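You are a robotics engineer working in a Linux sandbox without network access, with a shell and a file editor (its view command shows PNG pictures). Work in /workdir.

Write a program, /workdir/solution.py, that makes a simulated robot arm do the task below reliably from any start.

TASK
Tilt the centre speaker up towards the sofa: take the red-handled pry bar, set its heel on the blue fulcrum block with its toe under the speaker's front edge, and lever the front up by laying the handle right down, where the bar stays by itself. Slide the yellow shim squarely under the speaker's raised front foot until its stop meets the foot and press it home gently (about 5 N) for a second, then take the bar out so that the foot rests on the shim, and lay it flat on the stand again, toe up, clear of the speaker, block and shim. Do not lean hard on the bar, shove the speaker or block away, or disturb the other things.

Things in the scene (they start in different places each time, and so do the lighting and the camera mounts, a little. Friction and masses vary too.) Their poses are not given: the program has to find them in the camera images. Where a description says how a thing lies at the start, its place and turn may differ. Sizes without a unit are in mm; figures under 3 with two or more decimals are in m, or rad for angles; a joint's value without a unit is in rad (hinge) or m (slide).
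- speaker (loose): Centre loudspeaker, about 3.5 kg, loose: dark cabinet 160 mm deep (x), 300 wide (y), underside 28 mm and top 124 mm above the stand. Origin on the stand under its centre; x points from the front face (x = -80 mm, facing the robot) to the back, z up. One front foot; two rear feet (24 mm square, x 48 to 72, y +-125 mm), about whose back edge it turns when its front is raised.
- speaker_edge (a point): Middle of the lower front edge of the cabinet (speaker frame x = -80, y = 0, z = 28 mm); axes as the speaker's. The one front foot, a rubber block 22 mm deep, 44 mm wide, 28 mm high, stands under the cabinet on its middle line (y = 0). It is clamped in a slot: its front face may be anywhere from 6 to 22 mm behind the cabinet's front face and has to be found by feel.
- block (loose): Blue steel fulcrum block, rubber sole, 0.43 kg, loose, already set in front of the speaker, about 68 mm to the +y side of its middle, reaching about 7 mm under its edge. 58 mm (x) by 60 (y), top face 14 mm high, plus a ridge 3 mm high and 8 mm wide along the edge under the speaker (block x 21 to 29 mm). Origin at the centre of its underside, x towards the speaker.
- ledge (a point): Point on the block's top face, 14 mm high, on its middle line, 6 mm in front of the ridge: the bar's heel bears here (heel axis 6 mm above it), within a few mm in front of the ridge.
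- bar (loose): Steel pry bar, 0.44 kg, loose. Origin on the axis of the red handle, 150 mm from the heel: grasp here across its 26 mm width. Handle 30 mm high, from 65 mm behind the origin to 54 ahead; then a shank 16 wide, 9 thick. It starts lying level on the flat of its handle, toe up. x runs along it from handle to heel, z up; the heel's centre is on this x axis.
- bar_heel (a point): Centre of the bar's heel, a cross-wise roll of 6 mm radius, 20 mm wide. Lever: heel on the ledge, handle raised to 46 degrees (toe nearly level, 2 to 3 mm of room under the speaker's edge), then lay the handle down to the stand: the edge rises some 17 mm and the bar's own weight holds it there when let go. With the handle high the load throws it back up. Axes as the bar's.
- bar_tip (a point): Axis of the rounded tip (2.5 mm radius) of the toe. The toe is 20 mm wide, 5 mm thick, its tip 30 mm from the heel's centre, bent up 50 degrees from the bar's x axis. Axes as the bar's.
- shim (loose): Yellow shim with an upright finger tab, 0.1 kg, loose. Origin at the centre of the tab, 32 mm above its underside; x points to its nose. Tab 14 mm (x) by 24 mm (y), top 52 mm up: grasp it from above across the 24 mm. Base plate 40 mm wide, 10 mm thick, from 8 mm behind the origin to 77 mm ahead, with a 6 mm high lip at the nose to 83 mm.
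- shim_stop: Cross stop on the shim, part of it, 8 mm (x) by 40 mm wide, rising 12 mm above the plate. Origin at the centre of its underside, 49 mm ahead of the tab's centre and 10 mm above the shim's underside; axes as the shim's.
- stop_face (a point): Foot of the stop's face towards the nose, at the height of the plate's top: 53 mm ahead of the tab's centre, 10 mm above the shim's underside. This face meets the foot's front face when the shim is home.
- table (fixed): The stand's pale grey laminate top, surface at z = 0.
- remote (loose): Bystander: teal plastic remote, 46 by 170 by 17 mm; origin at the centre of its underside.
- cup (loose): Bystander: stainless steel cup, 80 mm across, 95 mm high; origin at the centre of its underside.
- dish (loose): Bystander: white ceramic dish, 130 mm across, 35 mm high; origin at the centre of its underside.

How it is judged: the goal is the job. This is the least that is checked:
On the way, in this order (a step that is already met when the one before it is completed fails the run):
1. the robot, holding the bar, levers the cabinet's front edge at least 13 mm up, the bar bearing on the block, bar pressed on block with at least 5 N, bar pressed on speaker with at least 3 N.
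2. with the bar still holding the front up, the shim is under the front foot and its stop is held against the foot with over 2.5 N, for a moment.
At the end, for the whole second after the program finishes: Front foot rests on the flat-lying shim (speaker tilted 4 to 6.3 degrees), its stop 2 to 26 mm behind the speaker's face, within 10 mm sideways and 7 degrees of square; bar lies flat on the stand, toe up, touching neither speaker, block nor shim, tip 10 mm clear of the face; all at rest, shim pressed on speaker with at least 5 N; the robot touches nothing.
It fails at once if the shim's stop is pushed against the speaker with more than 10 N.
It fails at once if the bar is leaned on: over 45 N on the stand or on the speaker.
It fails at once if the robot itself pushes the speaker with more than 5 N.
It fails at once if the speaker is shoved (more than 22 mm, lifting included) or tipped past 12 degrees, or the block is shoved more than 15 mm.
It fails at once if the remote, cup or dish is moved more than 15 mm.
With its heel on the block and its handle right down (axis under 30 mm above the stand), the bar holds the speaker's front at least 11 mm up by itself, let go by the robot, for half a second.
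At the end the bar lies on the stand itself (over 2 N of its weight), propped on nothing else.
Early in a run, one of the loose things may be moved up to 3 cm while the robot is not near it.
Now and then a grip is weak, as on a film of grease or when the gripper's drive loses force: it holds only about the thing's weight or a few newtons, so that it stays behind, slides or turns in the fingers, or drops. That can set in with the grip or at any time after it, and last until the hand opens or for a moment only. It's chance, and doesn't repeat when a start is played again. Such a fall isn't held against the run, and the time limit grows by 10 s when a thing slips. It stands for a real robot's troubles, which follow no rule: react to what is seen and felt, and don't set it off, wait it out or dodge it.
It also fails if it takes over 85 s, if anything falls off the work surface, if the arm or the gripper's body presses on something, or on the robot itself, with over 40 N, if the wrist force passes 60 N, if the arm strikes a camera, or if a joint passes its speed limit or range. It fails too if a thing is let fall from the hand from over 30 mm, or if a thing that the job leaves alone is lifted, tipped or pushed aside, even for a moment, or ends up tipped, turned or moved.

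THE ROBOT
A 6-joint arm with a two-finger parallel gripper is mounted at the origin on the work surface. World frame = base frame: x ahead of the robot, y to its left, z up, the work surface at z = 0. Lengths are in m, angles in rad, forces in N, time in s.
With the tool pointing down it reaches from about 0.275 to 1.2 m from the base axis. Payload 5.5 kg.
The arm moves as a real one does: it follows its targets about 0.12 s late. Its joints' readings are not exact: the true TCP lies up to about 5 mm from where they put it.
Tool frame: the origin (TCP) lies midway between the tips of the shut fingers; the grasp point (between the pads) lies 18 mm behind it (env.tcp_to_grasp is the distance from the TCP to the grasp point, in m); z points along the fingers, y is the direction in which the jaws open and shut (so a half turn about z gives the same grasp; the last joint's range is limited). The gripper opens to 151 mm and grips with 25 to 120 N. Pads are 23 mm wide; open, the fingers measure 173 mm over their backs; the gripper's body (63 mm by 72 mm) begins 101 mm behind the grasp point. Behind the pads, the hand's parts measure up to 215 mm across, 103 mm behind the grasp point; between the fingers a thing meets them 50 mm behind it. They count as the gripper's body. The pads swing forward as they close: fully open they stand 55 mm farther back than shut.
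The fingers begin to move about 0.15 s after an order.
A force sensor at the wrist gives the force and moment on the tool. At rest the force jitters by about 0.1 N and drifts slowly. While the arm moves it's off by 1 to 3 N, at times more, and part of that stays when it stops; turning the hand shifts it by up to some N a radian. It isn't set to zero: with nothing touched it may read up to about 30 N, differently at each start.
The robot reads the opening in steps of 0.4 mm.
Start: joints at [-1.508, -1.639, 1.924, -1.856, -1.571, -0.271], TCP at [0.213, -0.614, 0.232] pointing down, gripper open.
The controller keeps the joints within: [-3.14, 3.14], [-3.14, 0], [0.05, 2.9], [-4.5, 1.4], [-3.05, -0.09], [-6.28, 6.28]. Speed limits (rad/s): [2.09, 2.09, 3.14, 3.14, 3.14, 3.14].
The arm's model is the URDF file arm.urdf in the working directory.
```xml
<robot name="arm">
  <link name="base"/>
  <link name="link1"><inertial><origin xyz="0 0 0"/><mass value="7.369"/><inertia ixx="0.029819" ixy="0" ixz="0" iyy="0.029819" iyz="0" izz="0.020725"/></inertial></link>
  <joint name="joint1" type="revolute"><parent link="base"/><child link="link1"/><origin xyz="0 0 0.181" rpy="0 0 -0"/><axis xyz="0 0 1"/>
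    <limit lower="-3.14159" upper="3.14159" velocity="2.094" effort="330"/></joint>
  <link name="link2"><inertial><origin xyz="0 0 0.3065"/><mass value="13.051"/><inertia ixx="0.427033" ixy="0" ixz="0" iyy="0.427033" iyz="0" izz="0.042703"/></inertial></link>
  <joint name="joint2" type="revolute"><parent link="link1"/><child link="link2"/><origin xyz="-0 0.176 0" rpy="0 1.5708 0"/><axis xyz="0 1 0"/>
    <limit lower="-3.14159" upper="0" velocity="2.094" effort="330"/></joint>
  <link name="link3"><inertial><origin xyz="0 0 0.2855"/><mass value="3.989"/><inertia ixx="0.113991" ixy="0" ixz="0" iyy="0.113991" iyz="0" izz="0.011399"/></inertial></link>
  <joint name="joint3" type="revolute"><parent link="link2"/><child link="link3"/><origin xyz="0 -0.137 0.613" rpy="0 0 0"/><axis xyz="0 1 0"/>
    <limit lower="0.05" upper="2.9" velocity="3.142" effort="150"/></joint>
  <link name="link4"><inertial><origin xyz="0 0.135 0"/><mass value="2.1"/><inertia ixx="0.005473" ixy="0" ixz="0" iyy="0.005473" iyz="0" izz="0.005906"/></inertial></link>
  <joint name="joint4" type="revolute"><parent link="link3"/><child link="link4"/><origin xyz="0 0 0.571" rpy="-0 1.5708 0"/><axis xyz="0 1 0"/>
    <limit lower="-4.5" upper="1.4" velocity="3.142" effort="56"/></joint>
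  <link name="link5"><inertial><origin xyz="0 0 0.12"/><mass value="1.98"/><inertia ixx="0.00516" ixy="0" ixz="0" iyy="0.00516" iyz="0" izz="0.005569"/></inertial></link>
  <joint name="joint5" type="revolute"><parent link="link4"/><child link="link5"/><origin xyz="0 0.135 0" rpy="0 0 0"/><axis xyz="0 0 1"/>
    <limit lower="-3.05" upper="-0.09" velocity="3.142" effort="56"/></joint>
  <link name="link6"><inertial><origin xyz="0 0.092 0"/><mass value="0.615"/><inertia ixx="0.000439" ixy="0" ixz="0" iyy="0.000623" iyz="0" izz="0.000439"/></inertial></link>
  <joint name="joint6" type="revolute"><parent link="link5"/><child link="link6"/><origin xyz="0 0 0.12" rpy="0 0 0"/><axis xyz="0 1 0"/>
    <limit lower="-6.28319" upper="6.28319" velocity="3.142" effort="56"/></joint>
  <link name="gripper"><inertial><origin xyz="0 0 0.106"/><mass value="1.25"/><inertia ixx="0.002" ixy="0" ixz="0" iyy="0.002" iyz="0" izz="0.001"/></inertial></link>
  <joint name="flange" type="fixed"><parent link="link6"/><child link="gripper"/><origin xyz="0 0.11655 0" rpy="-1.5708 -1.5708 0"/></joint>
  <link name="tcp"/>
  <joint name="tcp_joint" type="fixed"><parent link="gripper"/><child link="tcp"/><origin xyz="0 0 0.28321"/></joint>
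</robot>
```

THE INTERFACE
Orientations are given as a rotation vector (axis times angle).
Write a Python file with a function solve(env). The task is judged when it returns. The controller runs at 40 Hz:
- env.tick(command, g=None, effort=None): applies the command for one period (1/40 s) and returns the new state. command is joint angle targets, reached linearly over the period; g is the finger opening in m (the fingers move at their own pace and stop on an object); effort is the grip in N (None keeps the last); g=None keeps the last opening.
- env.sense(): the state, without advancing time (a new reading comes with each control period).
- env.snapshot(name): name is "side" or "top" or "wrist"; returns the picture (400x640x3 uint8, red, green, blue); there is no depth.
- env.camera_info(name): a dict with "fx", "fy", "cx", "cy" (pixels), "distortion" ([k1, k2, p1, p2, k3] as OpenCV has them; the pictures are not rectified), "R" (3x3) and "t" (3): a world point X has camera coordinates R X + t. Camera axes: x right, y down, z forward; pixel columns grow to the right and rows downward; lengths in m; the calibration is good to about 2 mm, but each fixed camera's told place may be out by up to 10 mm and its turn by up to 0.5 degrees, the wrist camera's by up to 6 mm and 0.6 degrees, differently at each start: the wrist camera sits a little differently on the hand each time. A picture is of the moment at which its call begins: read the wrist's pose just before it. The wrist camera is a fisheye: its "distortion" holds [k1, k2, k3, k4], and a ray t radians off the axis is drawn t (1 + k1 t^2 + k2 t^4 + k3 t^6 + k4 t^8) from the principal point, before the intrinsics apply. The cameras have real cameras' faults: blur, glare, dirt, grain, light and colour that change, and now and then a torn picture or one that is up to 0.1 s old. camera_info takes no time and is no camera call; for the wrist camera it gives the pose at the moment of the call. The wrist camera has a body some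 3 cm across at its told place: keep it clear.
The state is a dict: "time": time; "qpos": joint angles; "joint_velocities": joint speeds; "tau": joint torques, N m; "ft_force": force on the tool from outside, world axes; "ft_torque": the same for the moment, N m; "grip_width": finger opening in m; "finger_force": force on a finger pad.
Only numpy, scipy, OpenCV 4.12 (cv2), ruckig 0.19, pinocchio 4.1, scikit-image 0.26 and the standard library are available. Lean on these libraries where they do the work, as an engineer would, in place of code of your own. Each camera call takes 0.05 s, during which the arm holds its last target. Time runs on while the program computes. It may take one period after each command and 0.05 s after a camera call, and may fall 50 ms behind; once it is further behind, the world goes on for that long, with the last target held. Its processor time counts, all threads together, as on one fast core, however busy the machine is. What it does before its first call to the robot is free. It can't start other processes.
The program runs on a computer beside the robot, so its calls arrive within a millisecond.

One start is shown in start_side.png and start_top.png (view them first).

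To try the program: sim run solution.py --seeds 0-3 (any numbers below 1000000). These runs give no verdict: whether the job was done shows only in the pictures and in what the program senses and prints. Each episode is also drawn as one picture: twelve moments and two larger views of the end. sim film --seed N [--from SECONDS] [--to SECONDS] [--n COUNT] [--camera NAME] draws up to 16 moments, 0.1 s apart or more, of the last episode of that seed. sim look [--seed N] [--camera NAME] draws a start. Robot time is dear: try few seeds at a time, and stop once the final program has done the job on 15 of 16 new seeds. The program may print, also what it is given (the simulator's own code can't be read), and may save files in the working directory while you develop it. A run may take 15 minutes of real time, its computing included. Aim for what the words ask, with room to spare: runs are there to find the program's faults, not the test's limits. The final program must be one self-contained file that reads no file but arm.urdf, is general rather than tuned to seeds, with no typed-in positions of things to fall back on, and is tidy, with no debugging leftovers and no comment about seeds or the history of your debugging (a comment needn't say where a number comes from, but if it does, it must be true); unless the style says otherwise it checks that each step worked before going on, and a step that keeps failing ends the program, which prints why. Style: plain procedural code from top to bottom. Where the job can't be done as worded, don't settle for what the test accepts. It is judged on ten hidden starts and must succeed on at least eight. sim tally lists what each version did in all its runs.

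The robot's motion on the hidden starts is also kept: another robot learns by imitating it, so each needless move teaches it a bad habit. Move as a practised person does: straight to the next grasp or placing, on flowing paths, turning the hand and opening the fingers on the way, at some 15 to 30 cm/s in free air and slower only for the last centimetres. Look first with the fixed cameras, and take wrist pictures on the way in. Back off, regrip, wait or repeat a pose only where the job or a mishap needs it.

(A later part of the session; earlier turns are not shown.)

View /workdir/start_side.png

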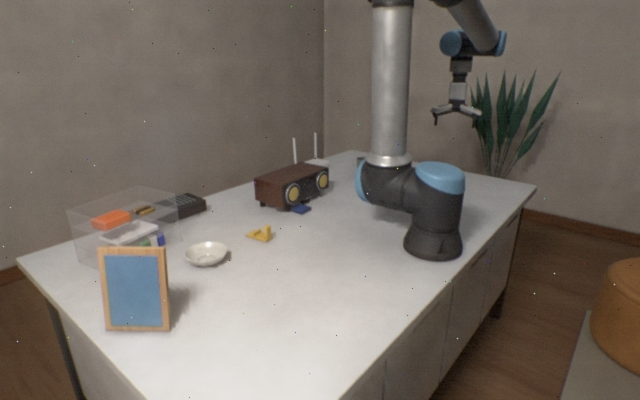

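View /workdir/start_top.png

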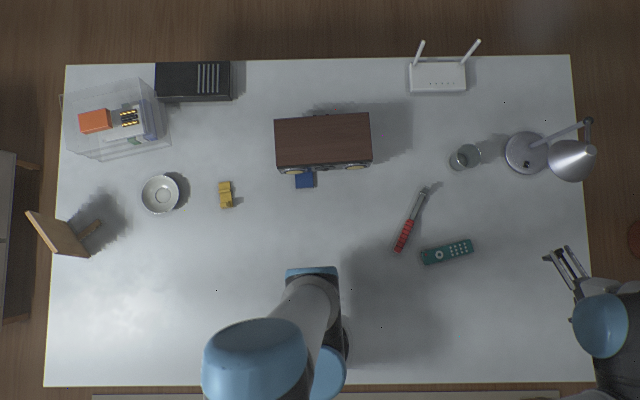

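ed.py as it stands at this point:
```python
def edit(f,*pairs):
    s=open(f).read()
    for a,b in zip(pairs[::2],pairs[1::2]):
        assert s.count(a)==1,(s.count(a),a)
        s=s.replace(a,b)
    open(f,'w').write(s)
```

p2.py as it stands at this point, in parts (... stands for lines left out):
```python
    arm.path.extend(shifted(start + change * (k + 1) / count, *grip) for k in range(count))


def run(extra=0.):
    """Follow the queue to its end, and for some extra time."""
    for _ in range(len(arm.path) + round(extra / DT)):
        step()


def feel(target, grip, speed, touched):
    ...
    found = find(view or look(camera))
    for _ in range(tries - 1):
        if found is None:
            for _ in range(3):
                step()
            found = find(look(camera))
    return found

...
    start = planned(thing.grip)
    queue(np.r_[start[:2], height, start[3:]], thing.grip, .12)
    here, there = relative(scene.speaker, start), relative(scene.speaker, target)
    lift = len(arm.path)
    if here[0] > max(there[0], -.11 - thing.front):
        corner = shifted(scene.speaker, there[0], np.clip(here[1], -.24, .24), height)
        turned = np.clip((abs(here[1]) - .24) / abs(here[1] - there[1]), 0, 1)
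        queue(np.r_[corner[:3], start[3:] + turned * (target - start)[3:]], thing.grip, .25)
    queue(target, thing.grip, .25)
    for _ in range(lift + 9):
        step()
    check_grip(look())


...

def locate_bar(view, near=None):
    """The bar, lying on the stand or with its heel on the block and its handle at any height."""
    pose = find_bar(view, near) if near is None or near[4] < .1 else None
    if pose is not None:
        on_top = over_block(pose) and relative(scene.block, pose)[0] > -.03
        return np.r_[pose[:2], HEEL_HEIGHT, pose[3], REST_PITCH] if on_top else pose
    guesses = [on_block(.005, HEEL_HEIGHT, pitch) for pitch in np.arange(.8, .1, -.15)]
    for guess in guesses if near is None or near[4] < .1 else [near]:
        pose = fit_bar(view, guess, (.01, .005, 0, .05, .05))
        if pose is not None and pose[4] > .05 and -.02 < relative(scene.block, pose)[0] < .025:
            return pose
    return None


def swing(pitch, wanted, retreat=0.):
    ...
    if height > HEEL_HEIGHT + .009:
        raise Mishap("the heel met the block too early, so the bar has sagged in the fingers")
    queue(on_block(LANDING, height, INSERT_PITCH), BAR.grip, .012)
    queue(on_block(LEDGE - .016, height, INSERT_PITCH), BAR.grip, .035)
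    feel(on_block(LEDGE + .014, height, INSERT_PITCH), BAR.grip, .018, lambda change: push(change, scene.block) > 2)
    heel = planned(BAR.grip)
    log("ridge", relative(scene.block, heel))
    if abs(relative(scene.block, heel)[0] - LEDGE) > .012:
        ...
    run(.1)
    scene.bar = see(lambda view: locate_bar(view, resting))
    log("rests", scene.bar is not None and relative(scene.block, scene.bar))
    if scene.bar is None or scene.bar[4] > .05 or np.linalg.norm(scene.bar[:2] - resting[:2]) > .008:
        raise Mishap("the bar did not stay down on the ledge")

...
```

```bash
cd /workdir; python3 - <<'E'
from ed import edit
edit('p2.py',"range(5):\n        try:","range(8):\n        try:",
"height, INSERT_PITCH), BAR.grip, .035)\n","height, INSERT_PITCH), BAR.grip, .035)\n    advance(.35)\n",
'''def run(extra=0.):
    """Follow the queue to its end, and for some extra time."""
    for _ in range(len(arm.path) + round(extra / DT)):
        step()
''','''def advance(duration):
    for _ in range(round(duration / DT)):
        step()


def run(extra=0.):
    """Follow the queue to its end, and for some extra time."""
    advance(len(arm.path) * DT + extra)
''',
"            for _ in range(3):\n                step()\n","            advance(.075)\n",
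"    lift = len(arm.path)\n","    lift_time = len(arm.path) * DT\n","    for _ in range(lift + 9):\n        step()\n","    advance(lift_time + .225)\n",
'''    pose = find_bar(view, near) if near is None or near[4] < .1 else None
    if pose is not None:
        on_top = over_block(pose) and relative(scene.block, pose)[0] > -.03
        return np.r_[pose[:2], HEEL_HEIGHT, pose[3], REST_PITCH] if on_top else pose
    guesses = [on_block(.005, HEEL_HEIGHT, pitch) for pitch in np.arange(.8, .1, -.15)]
    for guess in guesses if near is None or near[4] < .1 else [near]:
        pose = fit_bar(view, guess, (.01, .005, 0, .05, .05))
        if pose is not None and pose[4] > .05 and -.02 < relative(scene.block, pose)[0] < .025:
            return pose
    return None
''','''    if near is not None and near[4] > .05:
        return fit_bar(view, near, (.01, .005, 0, .05, .05))
    pose = find_bar(view, near)
    if pose is not None:
        on_top = over_block(pose) and relative(scene.block, pose)[0] > -.03
        return np.r_[pose[:2], HEEL_HEIGHT, pose[3], REST_PITCH] if on_top else pose
    if near is None:
        for pitch in np.arange(.8, .1, -.15):
            pose = locate_bar(view, on_block(.005, HEEL_HEIGHT, pitch))
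            if pose is not None and pose[4] > .05 and -.02 < relative(scene.block, pose)[0] < .025:
                return pose
    return None
''',"scene.bar is None or scene.bar[4] > .05 or np","scene.bar is None or np")
E
cat > build.sh <<'E'
cat p1.py p2.py | python3 -c "
import sys,re
s=sys.stdin.read()
s=re.sub(r'def log\(\*a\):\n.*\n\n\n','',s)
s=re.sub(r'(?m)^ +log\(.*\n','',s)
open('solution.py','w').write(s)"
E
bash build.sh; cat -n solution.py | sed -n 1,420p
```

```bash
cd /workdir; cat -n solution.py | sed -n '421,$p'
```

```text
     1	"""Lever the speaker's front up with the pry bar, shim its front foot and put the bar down.
     2	
     3	Poses are [x, y, z, yaw, pitch] in m and rad; a positive pitch lowers a thing's +x end.
     4	"""
     5	import itertools
     6	from collections import deque
     7	from types import SimpleNamespace
     8	
     9	import cv2
    10	import numpy as np
    11	import pinocchio as pin
    12	from scipy.ndimage import gaussian_filter1d, map_coordinates
    13	
    14	cv2.setNumThreads(1)
    15	DT = 1 / 40
    16	MODEL = pin.buildModelFromUrdf("arm.urdf")
    17	DATA = MODEL.createData()
    18	TCP = MODEL.getFrameId("tcp")
    19	GRASP_DEPTH = .018
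    20	REST_PITCH = -.023  # of the bar with its heel on the block and its handle on the stand
    21	
    22	# Shapes as boxes (low corner, high corner). The bar's frame is at its heel, the shim's
    23	# on its underside below the tab, the block's and the speaker's on the stand.
    24	HANDLE = np.array([[[-215, -12, -3], [-96, 12, 3]], [[-211, -6, -13], [-100, 6, 13]]]) / 1000
    25	SHIM_BODY = np.array([[[-8, -20, 0], [77, 20, 10]], [[77, -20, 0], [83, 20, 6]],
    26	                      [[45, -20, 10], [53, 20, 22]], [[-7, -12, 10], [7, 12, 52]]]) / 1000
    27	BLOCK = np.array([[[-29, -30, 9], [29, 30, 14]]]) / 1000
    28	SPEAKER_TOP = np.array([[[-72, -150, 123.9], [80, 150, 124]]]) / 1000  # the wood, behind the black front
    29	
    30	# Weights on white-balanced red, green and blue that make each thing stand out, and its hue:
    31	# the direction of (log red/green, log green/blue).
    32	RED = SimpleNamespace(weights=(1, -.7, -.3), hue=np.radians(0))
    33	YELLOW = SimpleNamespace(weights=(.5, .5, -1), hue=np.radians(75))
    34	BLUE = SimpleNamespace(weights=(-.7, -.3, 1), hue=np.radians(-123))
    35	BROWN = SimpleNamespace(weights=(1, -.5, -.5), hue=np.radians(26))
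    36	DARK = SimpleNamespace(weights=(-.3, -.4, -.3))
    37	
    38	# How each thing is held. A grip is the grasp point in the thing's frame and the hand's tilt; aim is
    39	# the grip wanted. The fingertips clear the thing at clearance above it; its colour lies between ends.
    40	BARE = (0., 0., 0., 0.)
    41	BAR = SimpleNamespace(name="bar", aim=(-.150, 0., .0135, -.15), effort=60, width=.026, clearance=.033,
    42	                      colour=RED, ends=(-.215, -.096), line_height=0., front=.022)
    43	SHIM = SimpleNamespace(name="shim", aim=(0., 0., .051, -.2), effort=50, width=.024, clearance=.034,
    44	                       colour=YELLOW, ends=(-.019, .083), line_height=.006, front=.083)
    45	
    46	
    47	class Mishap(Exception):
    48	    """A step went wrong and may be tried again."""
    49	
    50	
    51	class Failed(Exception):
    52	    """The job cannot go on."""
    53	
    54	
    55	# ---------------------------------------------------------------- geometry
    56	
    57	def rotation(pose):
    58	    return pin.rpy.rpyToMatrix(0., float(pose[4]), float(pose[3]))
    59	
    60	
    61	def shifted(pose, x=0., y=0., z=0., pitch=0.):
    62	    """The pose moved along its own axes and then pitched."""
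    63	    return pose + np.r_[rotation(pose) @ [x, y, z], 0, pitch]
    64	
    65	
    66	def relative(frame, pose):
    67	    """The pose as seen from the frame (for small differences of yaw)."""
    68	    return np.r_[rotation(frame).T @ (pose[:3] - frame[:3]), pose[3:] - frame[3:]]
    69	
    70	
    71	# ---------------------------------------------------------------- vision
    72	
    73	def make_view(info, picture, hand=None, opening=None):
    74	    """A picture together with its camera, the colour of the stand and the hand's state."""
    75	    image = cv2.medianBlur(picture, 3)
    76	    pixels = image[60:260:6, 120:520:6].reshape(-1, 3)
    77	    light = pixels.sum(1)
    78	    white = np.maximum(np.median(pixels[light >= np.median(light)], axis=0), 1).astype(np.float32)
    79	    turn = np.array(info["R"])
    80	    return SimpleNamespace(
    81	        image=image, white=white, R=turn, eye=-turn.T @ info["t"], distortion=np.array(info["distortion"]),
    82	        on_wrist=len(info["distortion"]) == 4, hand=hand, opening=opening,
    83	        K=np.array([[info["fx"], 0, info["cx"]], [0, info["fy"], info["cy"]], [0, 0, 1]]))
    84	
    85	
    86	def project(view, points):
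    87	    lens = cv2.fisheye if view.on_wrist else cv2
    88	    local = ((points - view.eye) @ view.R.T).reshape(-1, 1, 3)
    89	    pixels = lens.projectPoints(local, np.zeros(3), np.zeros(3), view.K, view.distortion)[0]
    90	    return pixels.reshape(points.shape[:-1] + (2,))
    91	
    92	
    93	def back_project(view, pixels, height):
    94	    lens = cv2.fisheye if view.on_wrist else cv2
    95	    flat = lens.undistortPoints(pixels.reshape(-1, 1, 2).astype(float), view.K, view.distortion)
    96	    rays = np.c_[flat[:, 0], np.ones(len(flat))] @ view.R
    97	    return view.eye + rays * (height - view.eye[2]) / np.minimum(rays[:, 2:], -1e-3)
    98	
    99	
   100	def sample(view, pixels):
   101	    """White-balanced colours at the pixels; NaN outside the picture."""
   102	    where = [pixels[..., 1], pixels[..., 0]]
   103	    return np.stack([map_coordinates(view.image[..., k], where, float, order=1, cval=np.nan)
   104	                     for k in range(3)], axis=-1) / view.white
   105	
   106	
   107	def purity(colours, colour):
   108	    """How strongly white-balanced colours have this hue, however bright they are."""
   109	    logs = np.log(colours + .03)
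   110	    red, yellow = logs[..., 0] - logs[..., 1], logs[..., 1] - logs[..., 2]
   111	    cos, sin = float(np.cos(colour.hue)), float(np.sin(colour.hue))
   112	    return red * cos + yellow * sin - 1.3 * np.abs(red * sin - yellow * cos)
   113	
   114	
   115	def behind_fingers(view, points):
   116	    """Which points the hand itself hides in a wrist picture."""
   117	    if not view.on_wrist:
   118	        return np.zeros(len(points), bool)
   119	    eye, rays = (view.eye - view.hand[:3]) @ rotation(view.hand), (points - view.eye) @ rotation(view.hand)
   120	    x, y, _ = (eye + rays * (-GRASP_DEPTH - eye[2]) / rays[:, 2:]).T
   121	    outside = np.abs(y) - view.opening / 2
   122	    return (x < -.07) | ((x < .015) & (outside > -.004) & (outside < .055))
   123	
   124	
   125	def find_patch(view, colour, height, size, near=None, within=np.inf):
   126	    """The patch of a colour that best matches a size: its pose (+x away from the robot) and outline.
   127	
   128	    Glare and dirt wash colours out, so ever weaker ones are tried until a patch matches well.
   129	    """
   130	    stride = 2 if view.on_wrist else 1
   131	    strength = purity(cv2.blur(view.image, (3, 3))[::stride, ::stride] / view.white, colour)
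   132	    best, lowest = None, 1.
   133	    for level in (.3, .2, .13, .085, .055, .035, .02, .01):
   134	        mask = cv2.morphologyEx((strength > level).astype(np.uint8), cv2.MORPH_CLOSE, np.ones((3, 3)))
   135	        mask = cv2.morphologyEx(mask, cv2.MORPH_OPEN, np.ones((3, 3)))
   136	        mask = cv2.morphologyEx(mask, cv2.MORPH_CLOSE, np.ones((5, 5)))
   137	        for contour in cv2.findContours(mask, cv2.RETR_LIST, cv2.CHAIN_APPROX_NONE)[0]:
   138	            if cv2.contourArea(contour) < 60:
   139	                continue
   140	            outline = back_project(view, contour * stride, height)[:, :2].astype(np.float32)
   141	            centre, sides, angle = cv2.minAreaRect(outline)
   142	            if (sides[0] > sides[1]) != (size[0] > size[1]):
   143	                sides, angle = sides[::-1], angle + 90
   144	            sides = np.maximum(sides, 1e-3)
   145	            misfit = np.abs(np.log(sides / size)).sum() + 1 - cv2.contourArea(outline) / sides.prod() + .015 / level ** .7
   146	            in_reach = centre[0] > .15 and .275 < np.hypot(*centre) < .9
   147	            if in_reach and misfit < lowest and (near is None or np.hypot(*(centre - near[:2])) < within):
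   148	                yaw = np.radians((angle + 90) % 180 - 90)
   149	                best, lowest = (np.array([*centre, 0, yaw, 0]), outline), misfit
   150	        if lowest < .3:
   151	            break
   152	    return best
   153	
   154	
   155	def silhouette(boxes, eye):
   156	    """Points on the outline of the boxes as seen from the eye, with their outward normals."""
   157	    points, tangents = [], []
   158	    for (low, high), axis in itertools.product(boxes, range(3)):
   159	        length = high[axis] - low[axis]
   160	        if length < .005:
   161	            continue
   162	        count = int(np.clip(length / .003, 3, 24))
   163	        spans = [[low[k], high[k]] for k in range(3)]
   164	        spans[axis] = np.linspace(low[axis] + .002, high[axis] - .002, count)
   165	        points += itertools.product(*spans)
   166	        tangents += [np.eye(3)[axis]] * (4 * count)
   167	    points = np.array(points)
   168	    normals = np.cross(tangents, points - eye)
   169	    normals /= np.linalg.norm(normals, axis=1, keepdims=True)
   170	    hits = []
   171	    for side in (-1, 1):
   172	        spans = (boxes - eye) / (points + side * 3e-4 * normals - eye + 1e-12)[:, None, None]
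   173	        hits.append((spans.min(2).max(2) < spans.max(2).min(2)).any(1))
   174	    keep = hits[0] != hits[1]
   175	    return points[keep], (normals * np.where(hits[0], 1, -1)[:, None])[keep]
   176	
   177	
   178	def fit_outline(view, boxes, colour, pose, leeway, reaches=(.012, .005, .003), visible=None):
   179	    """Fit a shape's outline to the edges of its colour.
   180	
   181	    leeway is how far the pose may be off forwards, sideways, upwards, in yaw and in pitch; visible
   182	    picks the points of the shape to use. Returns the pose and the share of the outline that lies on an edge.
   183	    """
   184	    start, leeway, change, share = pose, np.array(leeway), np.zeros(5), 0.
   185	    level = rotation(np.r_[pose[:4], 0])
   186	    for reach in reaches:
   187	        turn = rotation(pose)
   188	        points, normals = silhouette(boxes, turn.T @ (view.eye - pose[:3]))
   189	        world = points @ turn.T + pose[:3]
   190	        used = visible(points) if visible else ~behind_fingers(view, world)
   191	        if used.sum() < 10:
   192	            return start, 0.
   193	        world, normals = world[used], normals[used] @ turn.T
   194	        centre = project(view, world)
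   195	        across = (project(view, world + .001 * normals) - centre) * 1000
   196	        pixel = 1 / np.median(np.linalg.norm(across, axis=1))
   197	        steps = np.arange(-reach - 2 * pixel, reach + 2.1 * pixel, pixel / 2)
   198	        profiles = sample(view, centre[:, None] + across[:, None] * steps[:, None]) @ colour.weights
   199	        fall = np.nan_to_num(-gaussian_filter1d(profiles, 2.5, order=1, mode="nearest"))
   200	        peak, rows = fall[:, 1:-1].argmax(1) + 1, np.arange(len(world))
   201	        before, top, after = fall[rows, peak - 1], fall[rows, peak], fall[rows, peak + 1]
   202	        good = (top > max(.002, .25 * np.percentile(top, 70))) & (top > before) & (top > after)
   203	        if good.sum() < 10:
   204	            return start, 0.
   205	        offset = steps[peak] + pixel / 4 * (before - after) / np.minimum(before - 2 * top + after, -1e-9)
   206	        arms, normals = world[good] - pose[:3], normals[good]
   207	        slopes = np.c_[normals @ level, np.cross(arms, normals) @ np.c_[[0, 0, 1], turn[:, 1]]] * leeway / pixel
   208	        wanted = offset[good] / pixel + slopes @ change
   209	        weights = np.ones(len(wanted))
   210	        for _ in range(8):
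   211	            change = np.linalg.solve(slopes.T * weights @ slopes + np.eye(5), slopes.T * weights @ wanted)
   212	            misfit = wanted - slopes @ change
   213	            weights = 1 / (1 + (misfit / 1.2) ** 2)
   214	        pose = start + np.r_[level @ (change * leeway)[:3], (change * leeway)[3:]]
   215	        share = (np.abs(misfit) < 1.6).sum() / len(world)
   216	    return pose, share
   217	
   218	
   219	def find_ends(view, pose, thing):
   220	    """How far ahead of where the pose puts them the thing's colour begins and ends along its middle line."""
   221	    along = np.arange(thing.ends[0] - .02, thing.ends[1] + .02, .0005)
   222	    points = np.stack([along, 0 * along, 0 * along + thing.line_height], axis=1) + [[[0, y, 0]] for y in (-.003, 0, .003)]
   223	    colours = np.nan_to_num(sample(view, project(view, points @ rotation(pose).T + pose[:3]))).mean(0)
   224	    halves = np.array_split(gaussian_filter1d(purity(colours, thing.colour), 2), 2)
   225	    inside = np.flatnonzero(np.concatenate([half > max(.04, .5 * np.percentile(half, 70)) for half in halves]))
   226	    return along[inside[[0, -1]]] - thing.ends if len(inside) else np.full(2, np.inf)
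   227	
   228	
   229	def fit_bar(view, guess, leeway):
   230	    """The bar's fitted pose, if its handle is really there."""
   231	    pose, share = fit_outline(view, HANDLE, RED, guess, leeway)
   232	    if view.on_wrist:
   233	        back, front = find_ends(view, pose, BAR)
   234	        back_hidden = behind_fingers(view, shifted(pose, BAR.ends[0])[None, :3])[0]
   235	        if abs(front) > .005 or back < -.007 or (back > .007 and not back_hidden):
   236	            return None
   237	    return pose if share > .6 else None
   238	
   239	
   240	def patch_pose(view, thing, height, size, near):
   241	    """A first guess at a thing's pose, going by the front end of its patch, which the fingers do not hide."""
   242	    patch = find_patch(view, thing.colour, height, size, None if near is None else shifted(near, np.mean(thing.ends)), .07)
   243	    if patch is None:
   244	        return None
   245	    centre, outline = patch
   246	    return shifted(centre, ((outline - centre[:2]) @ rotation(centre)[:2, 0]).max() - thing.ends[1] + .001)
   247	
   248	
   249	def find_bar(view, near=None):
   250	    """The bar, lying level."""
   251	    for guess in (patch_pose(view, BAR, .018, (.119, .026), near), near):
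   252	        pose = None if guess is None else fit_bar(view, np.r_[guess[:2], .015, guess[3], 0], (.01, .01, 0, .1, 0))
   253	        if pose is not None:
   254	            return pose
   255	    return None
   256	
   257	
   258	def find_shim(view, near=None):
   259	    for guess in (patch_pose(view, SHIM, .01, (.093, .042), near), near):
   260	        if guess is not None:
   261	            pose, share = fit_outline(view, SHIM_BODY, YELLOW, guess, (.01, .01, 0, .1, 0))
   262	            if share > .6 and not (view.on_wrist and abs(find_ends(view, pose, SHIM)[1]) > .007):
   263	                return pose
   264	    return None
   265	
   266	
   267	def find_shim_tail(view, near):
   268	    """The shim from its back part only, for when its nose is under the speaker."""
   269	    pose, share = fit_outline(view, SHIM_BODY, YELLOW, near, (.01, .005, 0, .05, 0), (.025, .008, .003),
   270	                              lambda p: p[:, 0] < .035)
   271	    return pose if share > .6 else None
   272	
   273	
   274	def find_block(view, near):
   275	    """The block, from its front part only: the rest is mirrored in the speaker's face."""
   276	    patch = find_patch(view, BLUE, .014, (.058, .057), near, .06)
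   277	    if patch is not None:
   278	        outline = (patch[1] - near[:2]) @ rotation(near)[:2, :2]
   279	        front = outline[:, 0].min()
   280	        sides = outline[outline[:, 0] < front + .025, 1]
   281	        near = shifted(near, front + .031, (sides.min() + sides.max()) / 2)
   282	    pose, share = fit_outline(view, BLOCK, BLUE, near, (.01, .01, 0, .05, 0), (.015, .006, .003), lambda p: p[:, 0] < 0)
   283	    return pose if share > .6 else None
   284	
   285	
   286	def find_speaker(view):
   287	    patch = find_patch(view, BROWN, .124, (.152, .3))
   288	    if patch is None:
   289	        return None
   290	    pose, share = fit_outline(view, SPEAKER_TOP, BROWN, patch[0], (.01, .01, 0, .1, 0), (.016, .008, .005))
   291	    return pose if share > .5 else None
   292	
   293	
   294	def find_fingertips(view):
   295	    """How far from their known place the wrist camera sees the fingertips, along the hand's axes."""
   296	    inner, outer = view.opening / 2 + .0005, view.opening / 2 + .0101
   297	    back = .08 - np.sqrt(.08 ** 2 - view.opening ** 2 / 4)  # the pads swing on 80 mm links
   298	    pads = np.array([[[0, inner, back], [.0115, outer, back + .001]], [[0, -outer, back], [.0115, -inner, back + .001]]])
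   299	    known = shifted(view.hand, z=-GRASP_DEPTH)
   300	    seen, share = fit_outline(view, pads, DARK, known, (.005, .005, 0, 0, 0), (.009, .004, .002),
   301	                              lambda p: p[:, 0] > .001)
   302	    return relative(known, seen)[:3] if share > .5 else None
   303	
   304	
   305	def find_speaker_front(view, speaker, tilt):
   306	    """The speaker from the front of its top. Returns its pose as if it stood level, and how
   307	    much higher its top looks than it would at the given tilt."""
   308	    guess = shifted(shifted(speaker, .072, pitch=tilt), -.072)
   309	    pose, share = fit_outline(view, SPEAKER_TOP, BROWN, guess, (.01, .01, .005, .05, 0), (.025, .012, .005, .003),
   310	                              lambda p: p[:, 0] < -.03)
   311	    if share < .5:
   312	        return None
   313	    pivot = shifted(pose, .072)
   314	    return shifted(np.r_[pivot[:2], 0, pivot[3], 0], -.072), pivot[2]
   315	
   316	
   317	# ---------------------------------------------------------------- motion
   318	
   319	SMOOTHING = np.hanning(18)[1:-1] / np.hanning(18).sum()
   320	LAG = .33           # from a queued point until the arm is there
   321	OPEN = .042
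   322	BUMP = 35           # N: more than any step needs
   323	COMPLIANCE = .0003  # m/s of yielding per N
   324	SENSOR_HEIGHT = .382  # of the point the moments are taken about, above the grasp point
   325	DOWN = np.diag([1., -1., -1.])
   326	arm = SimpleNamespace()
   327	
   328	
   329	def hand_pose(joints):
   330	    """The pose of the grasp point; at zero pitch the fingers point down and the camera is ahead."""
   331	    pin.framesForwardKinematics(MODEL, DATA, np.asarray(joints))
   332	    tool = DATA.oMf[TCP]
   333	    turn = tool.rotation
   334	    return np.r_[tool.translation - GRASP_DEPTH * turn[:, 2],
   335	                 np.arctan2(turn[1, 0], turn[0, 0]), -np.arcsin(turn[2, 0])]
   336	
   337	
   338	def solve_joints(hand, joints):
   339	    target = pin.SE3(rotation(hand) @ DOWN, shifted(hand, z=-GRASP_DEPTH)[:3])
   340	    for _ in range(2):
   341	        pin.framesForwardKinematics(MODEL, DATA, joints)
   342	        error = pin.log6(DATA.oMf[TCP].actInv(target)).vector
   343	        joints = joints + np.linalg.solve(pin.computeFrameJacobian(MODEL, DATA, joints, TCP), error)
   344	    return joints
   345	
   346	
   347	def start_arm(env):
   348	    arm.env, arm.state = env, env.sense()
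   349	    arm.joints = np.array(arm.state["qpos"])
   350	    arm.path, arm.trail = deque(), deque(maxlen=len(SMOOTHING))
   351	    arm.loads = deque([np.r_[arm.state["ft_force"], arm.state["ft_torque"]]], maxlen=8)
   352	    arm.empty = load()
   353	    arm.opening = arm.effort = arm.holding = arm.ends = arm.camera_error = None
   354	    halt()
   355	
   356	
   357	def halt():
   358	    """Drop the queue and stay where the hand is."""
   359	    arm.path.clear()
   360	    arm.trail.extend([measured()] * len(SMOOTHING))
   361	    arm.give = np.zeros(5)
   362	
   363	
   364	def brake():
   365	    """Drop the queue and let the hand run out smoothly, keeping what it has yielded."""
   366	    arm.path.clear()
   367	    arm.trail.extend([hand + arm.give for hand in arm.trail])
   368	    arm.give = np.zeros(5)
   369	
   370	
   371	def commanded():
   372	    return SMOOTHING @ np.array(arm.trail) + arm.give
   373	
   374	
   375	def step():
   376	    """One control period along the queued path, whose corners a moving average rounds off."""
   377	    arm.trail.append(arm.path.popleft() if arm.path else arm.trail[-1])
   378	    arm.joints = solve_joints(commanded(), arm.joints)
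   379	    arm.state = arm.env.tick(arm.joints, g=arm.opening, effort=arm.effort)
   380	    arm.loads.append(np.r_[arm.state["ft_force"], arm.state["ft_torque"]])
   381	    if arm.holding and arm.state["grip_width"] < .012:
   382	        name, arm.holding = arm.holding.name, None
   383	        raise Mishap(f"the {name} slipped out of the fingers")
   384	    if arm.holding and arm.needs_firm_grip and arm.state["finger_force"] < .6 * arm.effort:
   385	        raise Mishap(f"the grip on the {arm.holding.name} slackened")
   386	    before, now = (np.linalg.norm((arm.loads[k] - arm.empty)[:3]) for k in (-2, -1))
   387	    if now > BUMP >= before:
   388	        halt()
   389	        raise Mishap("the hand bumped into something")
   390	
   391	
   392	def load(samples=1):
   393	    """Force and moment at the wrist, averaged over the latest readings."""
   394	    return np.mean(list(arm.loads)[-samples:], axis=0)
   395	
   396	
   397	def held_pose(hand, grip):
   398	    return shifted(shifted(hand, pitch=-grip[3]), *(-np.array(grip[:3])))
   399	
   400	
   401	def planned(grip=BARE):
   402	    return held_pose(arm.path[-1] if arm.path else arm.trail[-1], grip)
   403	
   404	
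   405	def measured(grip=BARE):
   406	    return held_pose(hand_pose(arm.state["qpos"]), grip)
   407	
   408	
   409	def queue(target, grip, speed, turn_speed=1.):
   410	    """Queue a straight move of the thing that is, or will be, held with this grip."""
   411	    start = planned(grip)
   412	    change = target - start
   413	    travel = max(np.linalg.norm(change[:3]), np.linalg.norm((shifted(target, *grip) - planned())[:3]))
   414	    count = int(np.ceil(max(travel / speed, np.abs(change[3:]).max() / turn_speed) / DT))
   415	    arm.path.extend(shifted(start + change * (k + 1) / count, *grip) for k in range(count))
   416	
   417	
   418	def advance(duration):
   419	    for _ in range(round(duration / DT)):
   420	        step()
```

```text
   421	
   422	
   423	def run(extra=0.):
   424	    """Follow the queue to its end, and for some extra time."""
   425	    advance(len(arm.path) * DT + extra)
   426	
   427	
   428	def feel(target, grip, speed, touched):
   429	    """Go on from the queued moves slowly towards the target until touched(change of load) holds.
   430	
   431	    Returns the load without contact, or None if nothing was met.
   432	    """
   433	    slow_from = len(arm.path) + round(.4 / DT)
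   434	    queue(target, grip, speed)
   435	    zero = load(2)
   436	    for tick in range(len(arm.path) + round(LAG / DT)):
   437	        step()
   438	        if touched((load() - zero) / (3 if tick <= slow_from else 1)):  # the sensor is noisier at speed
   439	            halt()
   440	            return zero
   441	        if tick == slow_from:
   442	            zero = load(2)
   443	    return None
   444	
   445	
   446	def comply(frame, wanted, zero, axes=(1, 1, 1)):
   447	    """Yield along the frame's axes so that the force on the hand tends to the wanted one; returns that force."""
   448	    force = (load(2) - zero)[:3] @ rotation(frame)
   449	    arm.give[:3] = np.clip(arm.give[:3] + rotation(frame) @ ((force - wanted) * axes) * COMPLIANCE * DT, -.007, .007)
   450	    return force
   451	
   452	
   453	def push(change, frame):
   454	    """How hard something pushes the hand back along the frame's x axis at the level of the stand.
   455	
   456	    Taken from the moment, which is far less noisy than the force.
   457	    """
   458	    return change[3:] @ rotation(frame)[:, 1] / shifted(measured(), z=SENSOR_HEIGHT)[2]
   459	
   460	
   461	def look(camera="wrist"):
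   462	    info = arm.env.camera_info(camera)
   463	    state = arm.env.sense()
   464	    view = make_view(info, arm.env.snapshot(camera), hand_pose(state["qpos"]), state["grip_width"])
   465	    if view.on_wrist and arm.camera_error is not None:
   466	        view.eye -= rotation(view.hand) @ arm.camera_error
   467	    return view
   468	
   469	
   470	def see(find, view=None, camera="wrist", tries=3):
   471	    """What find makes of a picture, taking a fresh one if that is nothing."""
   472	    found = find(view or look(camera))
   473	    for _ in range(tries - 1):
   474	        if found is None:
   475	            advance(.075)
   476	            found = find(look(camera))
   477	    return found
   478	
   479	
   480	# ---------------------------------------------------------------- handling
   481	
   482	scene = SimpleNamespace()
   483	
   484	
   485	def raised(pose, height):
   486	    return pose + [0, 0, height, 0, 0]
   487	
   488	
   489	def calibrate(view):
   490	    """Correct the wrist camera's told place, once, from where it sees the fingertips."""
   491	    if arm.camera_error is None:
   492	        arm.camera_error = find_fingertips(view)
   493	        if arm.camera_error is None:
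   494	            return False
   495	        view.eye -= rotation(view.hand) @ arm.camera_error
   496	    return True
   497	
   498	
   499	def pick(thing, pose, find, upright=False):
   500	    """Reach for the thing, correct its pose from a picture on the way down, and grip it."""
   501	    arm.opening, thing.grip = OPEN, thing.aim[:3] + (0. if upright else thing.aim[3],)
   502	    above = shifted(shifted(pose, z=thing.clearance + .075), *thing.grip)
   503	    middle = (planned() + above) / 2
   504	    if np.linalg.norm((above - planned())[:2]) > .4 and np.hypot(*middle[:2]) < .43:
   505	        middle[:2] *= .43 / np.hypot(*middle[:2])  # swing round the robot's base
   506	        queue(middle, BARE, .3)
   507	    if np.linalg.norm((above - planned())[:2]) > .12:
   508	        queue(above, BARE, .3)
   509	    queue(shifted(pose, z=thing.clearance + .03), thing.grip, .15)
   510	    run(.2)
   511	    pose = see(lambda view: find(view, pose) if calibrate(view) else None)
   512	    if pose is None:
   513	        raise Mishap(f"the {thing.name} is not where it was seen")
   514	    queue(shifted(pose, z=thing.clearance), thing.grip, .12)
   515	    queue(pose, thing.grip, .1)
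   516	    run(.2)
   517	    arm.opening, arm.effort = thing.width + .002, thing.effort
   518	    run(.15)
   519	    for squeeze in np.linspace(0, 1, 9):
   520	        arm.opening = thing.width + .002 - .007 * squeeze
   521	        arm.give[2] = .0006 * np.clip(2 * squeeze - .6, 0, 1)  # the pads swing down as they squeeze
   522	        step()
   523	        if arm.state["grip_width"] > thing.width + .006:
   524	            arm.empty = load(2)
   525	    arm.opening = 0.
   526	    run(.15)
   527	    brake()
   528	    if thing is BAR and thing.width < arm.state["grip_width"] < .031 and arm.state["finger_force"] > .8 * thing.effort:
   529	        find_again(find)
   530	        raise Failed("the bar has fallen on its side")
   531	    if not thing.width - .008 < arm.state["grip_width"] < thing.width:
   532	        raise Mishap(f"the fingers did not close on the {thing.name} as they should")
   533	    arm.holding, arm.needs_firm_grip = thing, True
   534	    view = look()
   535	    shift = find_ends(view, held_pose(view.hand, thing.grip), thing)
   536	    if np.abs(shift).max() < .015 and np.ptp(shift) < .007:
   537	        thing.grip = (thing.grip[0] - shift[1],) + thing.grip[1:]
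   538	    arm.ends = find_ends(view, held_pose(view.hand, thing.grip), thing)
   539	    return pose
   540	
   541	
   542	def check_grip(view):
   543	    """Raise a mishap if this picture and another show the held thing shifted in the fingers."""
   544	    def in_place(view):
   545	        shift = find_ends(view, held_pose(view.hand, arm.holding.grip), arm.holding) - arm.ends
   546	        return True if (np.abs(shift) < (.006, .0045)).all() else None
   547	
   548	    if not see(in_place, view, tries=2):
   549	        raise Mishap(f"the {arm.holding.name} has shifted in the fingers")
   550	
   551	
   552	def release():
   553	    arm.holding, arm.opening = None, OPEN
   554	    for _ in range(40):
   555	        step()
   556	        if arm.state["grip_width"] > OPEN - .006:
   557	            return
   558	    raise Failed("the fingers do not open")
   559	
   560	
   561	def carry(thing, height, target):
   562	    """Lift the thing, make sure that it came along, and queue a move round the speaker's corner."""
   563	    start = planned(thing.grip)
   564	    queue(np.r_[start[:2], height, start[3:]], thing.grip, .12)
   565	    here, there = relative(scene.speaker, start), relative(scene.speaker, target)
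   566	    lift_time = len(arm.path) * DT
   567	    if here[0] > max(there[0], -.11 - thing.front):
   568	        corner = shifted(scene.speaker, there[0], np.clip(here[1], -.24, .24), height)
   569	        turned = np.clip((abs(here[1]) - .24) / abs(here[1] - there[1]), 0, 1)
   570	        queue(np.r_[corner[:3], start[3:] + turned * (target - start)[3:]], thing.grip, .25)
   571	    queue(target, thing.grip, .25)
   572	    advance(lift_time + .225)
   573	    check_grip(look())
   574	
   575	
   576	def set_down(thing, pose):
   577	    """Lower the thing until it lies on the stand at the pose, and let go."""
   578	    feel(raised(pose, -.005), thing.grip, .018, lambda change: change[2] > 5)
   579	    if planned(thing.grip)[2] > pose[2] + .006:  # it sags, so ease the grip and let it turn level
   580	        arm.opening, arm.needs_firm_grip = thing.width - .0005, False
   581	        run(.25)
   582	        feel(raised(pose, -.002), thing.grip, .02, lambda change: change[2] > 6)
   583	    release()
   584	
   585	
   586	def find_again(find):
   587	    """After a mishap: let go, rise and look; if need be from higher up, and then from the side."""
   588	    release()
   589	    queue(shifted(planned(), z=.075), BARE, .15)
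   590	    run(LAG)
   591	    pose = find(look())
   592	    x, y = relative(scene.speaker, planned())[:2]
   593	    for side in (y, y - np.copysign(.11, y)):
   594	        if pose is None:
   595	            queue(shifted(scene.speaker, min(x, -.24), side, .22, .15), BARE, .25)
   596	            run(LAG)
   597	            pose = see(find)
   598	    return pose
   599	
   600	
   601	def attempt(job, recover):
   602	    """Do a job, recovering from mishaps, and give up if they keep coming."""
   603	    for tries in range(8):
   604	        try:
   605	            if tries:
   606	                arm.needs_firm_grip = False
   607	                brake()
   608	                recover()
   609	            return job()
   610	        except Mishap as mishap:
   611	            print(f"{arm.state['time']:.1f} s: {mishap}")
   612	            reason = mishap
   613	    raise Failed(f"{job.__name__} keeps failing: {reason}")
   614	
   615	
   616	# ---------------------------------------------------------------- the bar
   617	
   618	HEEL_HEIGHT, LEDGE, LANDING, CLEAR = .020, .0155, -.023, -.075  # in the block's frame
   619	INSERT_PITCH, WITHDRAW_PITCH = np.radians(46), np.radians(27)
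   620	TOE_ADVANCE = .03  # m per radian that the toe would slide under the speaker as the handle leaves the stand
   621	
   622	
   623	def on_block(x, z, pitch):
   624	    return shifted(scene.block, x, 0, z, pitch)
   625	
   626	
   627	def lies_clear(heel):
   628	    return relative(scene.block, heel)[0] < CLEAR + .014
   629	
   630	
   631	def over_block(heel):
   632	    return not lies_clear(heel) and abs(relative(scene.block, heel)[1]) < .045
   633	
   634	
   635	def locate_bar(view, near=None):
   636	    """The bar, lying on the stand or with its heel on the block and its handle at any height."""
   637	    if near is not None and near[4] > .05:
   638	        return fit_bar(view, near, (.01, .005, 0, .05, .05))
   639	    pose = find_bar(view, near)
   640	    if pose is not None:
   641	        on_top = over_block(pose) and relative(scene.block, pose)[0] > -.03
   642	        return np.r_[pose[:2], HEEL_HEIGHT, pose[3], REST_PITCH] if on_top else pose
   643	    if near is None:
   644	        for pitch in np.arange(.8, .1, -.15):
   645	            pose = locate_bar(view, on_block(.005, HEEL_HEIGHT, pitch))
   646	            if pose is not None and pose[4] > .05 and -.02 < relative(scene.block, pose)[0] < .025:
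   647	                return pose
   648	    return None
   649	
   650	
   651	def swing(pitch, wanted, retreat=0.):
   652	    """Turn the bar about its heel, yielding so that the force on the hand stays near the wanted one.
   653	
   654	    The heel is drawn back by retreat per radian meanwhile.
   655	    """
   656	    arm.needs_firm_grip = False  # the block carries the heel, and the bar may turn in the fingers
   657	    heel = planned(BAR.grip)
   658	    slide = -retreat * (pitch - heel[4]) * rotation(scene.block)[:, 0]
   659	    queue(np.r_[heel[:3] + slide, heel[3], pitch], BAR.grip, .2, .45)
   660	    while arm.path:
   661	        comply(scene.block, wanted, arm.empty, (not retreat, 1, 1))
   662	        step()
   663	    brake()
   664	
   665	
   666	def draw_back(pitch, retreat=0.):
   667	    """With the heel on the block: take the load off the toe and queue its move out from under the speaker."""
   668	    heel = planned(BAR.grip)
   669	    if relative(scene.block, heel)[0] > -.01 and heel[4] < pitch - .05:
   670	        swing(pitch, (-1, 0, -1.5), retreat)
   671	    heel = planned(BAR.grip)
   672	    queue(raised(heel, .0015), BAR.grip, .02)
   673	    back = on_block(LANDING - .01, heel[2] + .003, heel[4])
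   674	    if relative(scene.block, heel)[0] > LANDING - .01:
   675	        queue(back, BAR.grip, .08)
   676	
   677	
   678	def seat_heel():
   679	    """Set the heel on the block and slide it up to the ridge, the toe going under the speaker."""
   680	    queue(on_block(LANDING - .012, HEEL_HEIGHT + .025, INSERT_PITCH), BAR.grip, .2, .8)
   681	    queue(on_block(LANDING, HEEL_HEIGHT + .011, INSERT_PITCH), BAR.grip, .06)
   682	    run()
   683	    check_grip(look())
   684	    if feel(on_block(LANDING, HEEL_HEIGHT - .008, INSERT_PITCH), BAR.grip, .015, lambda change: change[2] > 2.5) is None:
   685	        raise Mishap("the heel did not meet the block")
   686	    height = planned(BAR.grip)[2] + .0009
   687	    if height > HEEL_HEIGHT + .009:
   688	        raise Mishap("the heel met the block too early, so the bar has sagged in the fingers")
   689	    queue(on_block(LANDING, height, INSERT_PITCH), BAR.grip, .012)
   690	    queue(on_block(LEDGE - .016, height, INSERT_PITCH), BAR.grip, .035)
   691	    advance(.35)
   692	    feel(on_block(LEDGE + .014, height, INSERT_PITCH), BAR.grip, .018, lambda change: push(change, scene.block) > 2)
   693	    heel = planned(BAR.grip)
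   694	    if abs(relative(scene.block, heel)[0] - LEDGE) > .012:
   695	        raise Mishap("the heel did not come to the ridge")
   696	    return np.r_[heel[:2], HEEL_HEIGHT, heel[3], REST_PITCH]
   697	
   698	
   699	def bring_bar():
   700	    """Carry the bar to just beside the block, from where the camera sees the block past the toe."""
   701	    bar, shim = (relative(scene.block, pose)[1] for pose in (planned(BAR.grip), scene.shim))
   702	    side = np.copysign(.055, bar if abs(bar) > .04 else -shim)
   703	    height = .076 if min(bar, side) - .07 < shim < max(bar, side) + .07 else .05
   704	    carry(BAR, height, shifted(scene.block, -.055, side, max(height, .06)))
   705	    run(.4)
   706	    view = look()
   707	    check_grip(view)
   708	    block = see(lambda view: find_block(view, scene.block), view)
   709	    if block is None:
   710	        raise Mishap("the block cannot be made out")
   711	    scene.speaker[:2] += (block - scene.block)[:2]
   712	    scene.block = block
   713	
   714	
   715	def lever_up():
   716	    """Take the bar, lever the speaker up and leave the handle lying on the stand."""
   717	    bar = pick(BAR, scene.bar, locate_bar)
   718	    if bar[2] < HEEL_HEIGHT:
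   719	        bring_bar()
   720	    else:
   721	        draw_back(INSERT_PITCH)
   722	        arm.needs_firm_grip = True
   723	    resting = seat_heel()
   724	    swing(.08, (-5, 0, 1.5))
   725	    heel = planned(BAR.grip)
   726	    down = np.arcsin((.0175 - heel[2]) / .15)  # brings the middle of the handle to its resting height
   727	    queue(np.r_[heel[:4], down + .018], BAR.grip, .2, .3)
   728	    if feel(np.r_[heel[:4], down - .04], BAR.grip, .0045, lambda change: change[2] > 3.5) is None:
   729	        raise Mishap("the handle did not come down on the stand")
   730	    heel = planned(BAR.grip)
   731	    release()
   732	    queue(shifted(heel, z=.085), BAR.grip, .2)
   733	    run(.1)
   734	    scene.bar = see(lambda view: locate_bar(view, resting))
   735	    if scene.bar is None or np.linalg.norm(scene.bar[:2] - resting[:2]) > .008:
   736	        raise Mishap("the bar did not stay down on the ledge")
   737	
   738	
   739	def put_bar_away():
   740	    """Raise the handle so that the foot settles on the shim, draw the bar out and lay it down."""
   741	    if lies_clear(scene.bar):
   742	        return
   743	    bar = pick(BAR, scene.bar, locate_bar, upright=True)  # keeps the wrist away from the base
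   744	    draw_back(WITHDRAW_PITCH, TOE_ADVANCE)
   745	    run()
   746	    view = look()
   747	    seen = find_speaker_front(view, scene.speaker, SHIMMED_TILT)
   748	    scene.sunk = seen is not None and seen[1] < scene.top_height - .009
   749	    arm.needs_firm_grip = True
   750	    check_grip(view)
   751	    queue(on_block(CLEAR, .028, 0), BAR.grip, .18, .8)
   752	    set_down(BAR, on_block(CLEAR, .015, 0))
   753	    queue(raised(planned(), .08), BARE, .2)
   754	    run(LAG)
   755	    bar = see(lambda view: find_bar(view, on_block(CLEAR, .015, 0)))
   756	    if bar is None or not lies_clear(bar):
   757	        raise Mishap("the bar does not lie clear of the block")
   758	
   759	
   760	def recover_bar():
   761	    if arm.holding:
   762	        heel = planned(BAR.grip)
   763	        if over_block(heel):
   764	            draw_back(INSERT_PITCH)
   765	            heel = on_block(CLEAR, 0, 0)
   766	        queue(np.r_[heel[:2], .036, heel[3], 0], BAR.grip, .1, .6)
   767	        set_down(BAR, np.r_[heel[:2], .015, heel[3], 0])
   768	    scene.bar = find_again(locate_bar)
   769	    if scene.bar is None:
   770	        raise Failed("the bar cannot be found")
   771	
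   772	
   773	# ---------------------------------------------------------------- the shim
   774	
   775	LIFTED_TILT, SHIMMED_TILT = .125, .087
   776	STAGING, SETTING, NEAREST_HOME, FARTHEST_HOME = -.19, -.172, -.136, -.104  # of the tab in the speaker's frame
   777	PRESS = 5
   778	
   779	
   780	def before_foot(x, z):
   781	    return shifted(scene.speaker, x, 0, z)
   782	
   783	
   784	def under_speaker(shim):
   785	    x, y = relative(scene.speaker, shim)[:2]
   786	    return x > SETTING + .008 and abs(y) < .03
   787	
   788	
   789	def locate_shim(view, near=None):
   790	    guess = scene.shim if near is None else near
   791	    pose = find_shim_tail(view, guess) if under_speaker(guess) else None
   792	    return find_shim(view, near) if pose is None else pose
   793	
   794	
   795	def bring_shim(tilt, side=0.):
   796	    """Carry the shim to the front of the speaker's middle, measure the speaker and set the shim on the stand."""
   797	    height = .045 if abs(relative(scene.speaker, planned(SHIM.grip))[1]) > .03 else .018
   798	    carry(SHIM, height, shifted(scene.speaker, STAGING, side, height))
   799	    queue(shifted(scene.speaker, STAGING + .005, side, .018), SHIM.grip, .1)
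   800	    run(.25)
   801	    view = look()
   802	    check_grip(view)
   803	    seen = see(lambda view: find_speaker_front(view, scene.speaker, tilt), view)
   804	    if seen is None:
   805	        raise Mishap("the speaker cannot be made out")
   806	    scene.speaker, scene.top_height = seen
   807	    x = SETTING if tilt else STAGING
   808	    queue(shifted(scene.speaker, x, side, .007), SHIM.grip, .05)
   809	    feel(shifted(scene.speaker, x, side, -.006), SHIM.grip, .009, lambda change: change[2] > 2)
   810	    if abs(planned(SHIM.grip)[2]) > .003:
   811	        raise Mishap("the shim does not sit flat on the stand")
   812	
   813	
   814	def shim_in_the_way():
   815	    """Whether the shim lies where the bar's handle and the fingers will come down."""
   816	    ends = [relative(scene.block, shifted(scene.shim, x)) for x in (0, .08)]
   817	    return any(x > -.3 and -.055 < y < .09 for x, y, *_ in ends)
   818	
   819	
   820	def move_shim_aside():
   821	    """Put the shim down near where it will be needed."""
   822	    pick(SHIM, scene.shim, locate_shim)
   823	    bring_shim(0, -.015)
   824	    scene.block = block_place(scene.speaker)
   825	    leave_shim()
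   826	
   827	
   828	def leave_shim():
   829	    scene.shim = planned(SHIM.grip) * [1, 1, 0, 1, 0]
   830	    release()
   831	    queue(shifted(planned(), z=.055), BARE, .15)
   832	
   833	
   834	def press_home(zero):
   835	    """Hold the shim's stop against the foot for a good second."""
   836	    held = 0.
   837	    for _ in range(round(3 / DT)):
   838	        force = comply(scene.speaker, (-PRESS, 0, 1), zero)
   839	        held += DT * (-force[0] > PRESS - 1)
   840	        if held >= 1.1:
   841	            return
   842	        if np.linalg.norm(arm.give) > .002:
   843	            break
   844	        step()
   845	    raise Mishap("the shim gives way instead of pressing on the foot")
   846	
   847	
   848	def place_shim():
   849	    """Take the shim, slide it under the raised foot and press it home."""
   850	    shim = pick(SHIM, scene.shim, locate_shim)
   851	    if not under_speaker(shim):
   852	        bring_shim(LIFTED_TILT)
   853	    height = planned(SHIM.grip)[2] + .0006
   854	    start = min(relative(scene.speaker, planned(SHIM.grip))[0] - .003 * under_speaker(shim), FARTHEST_HOME)
   855	    queue(before_foot(start, height), SHIM.grip, .012, .2)
   856	    queue(before_foot(max(start, NEAREST_HOME), height), SHIM.grip, .045)
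   857	    for _ in range(max(len(arm.path), round(.4 / DT))):
   858	        step()
   859	        if (arm.empty - load(2))[:3] @ rotation(scene.speaker)[:, 0] > 7:
   860	            halt()
   861	            raise Mishap("the shim does not go under the foot")
   862	    zero = feel(before_foot(FARTHEST_HOME, height), SHIM.grip, .005, lambda change: push(change, scene.speaker) > .7)
   863	    if zero is None:
   864	        raise Mishap("the shim's stop did not meet the foot")
   865	    press_home(zero)
   866	    brake()
   867	    leave_shim()
   868	
   869	
   870	def recover_shim():
   871	    shim = planned(SHIM.grip)
   872	    if arm.holding and not under_speaker(shim):
   873	        if abs(relative(scene.speaker, shim)[1]) < .13:  # not on top of the bar
   874	            shim = before_foot(min(relative(scene.speaker, shim)[0], SETTING), shim[2])
   875	            queue(shim, SHIM.grip, .15)
   876	        queue(np.r_[shim[:2], min(shim[2], .022), shim[3:]], SHIM.grip, .08)
   877	        set_down(SHIM, np.r_[shim[:2], 0, shim[3], 0])
   878	    scene.shim = np.r_[shim[:2], 0, shim[3], 0]
   879	    scene.shim = find_again(locate_shim)
   880	    if scene.shim is None:
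   881	        raise Failed("the shim cannot be found standing on its base")
   882	
   883	
   884	# ---------------------------------------------------------------- the job
   885	
   886	def block_place(speaker):
   887	    """Where the block is said to have been set; the wrist camera measures it later."""
   888	    return shifted(speaker, -.102, .068)
   889	
   890	
   891	def survey(view):
   892	    """Find the things in a picture from above."""
   893	    scene.speaker, scene.bar, scene.shim = find_speaker(view), find_bar(view), find_shim(view)
   894	    scene.missing = [name for name in ("speaker", "bar", "shim") if getattr(scene, name) is None]
   895	    return None if scene.missing else True
   896	
   897	
   898	def solve(env):
   899	    start_arm(env)
   900	    try:
   901	        if not see(survey, camera="top", tries=5):
   902	            raise Failed("the top camera does not show the " + " or the ".join(scene.missing))
   903	        scene.block, scene.sunk = block_place(scene.speaker), False
   904	        if shim_in_the_way():
   905	            attempt(move_shim_aside, recover_shim)
   906	        attempt(lever_up, recover_bar)
   907	        attempt(place_shim, recover_shim)
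   908	        attempt(put_bar_away, recover_bar)
   909	        if scene.sunk:
   910	            raise Failed("the speaker's front did not stay up on the shim")
   911	        print("Done: the speaker rests on the shim and the bar lies on the stand.")
   912	    except Failed as failure:
   913	        print(f"Stopped: {failure}.")
```

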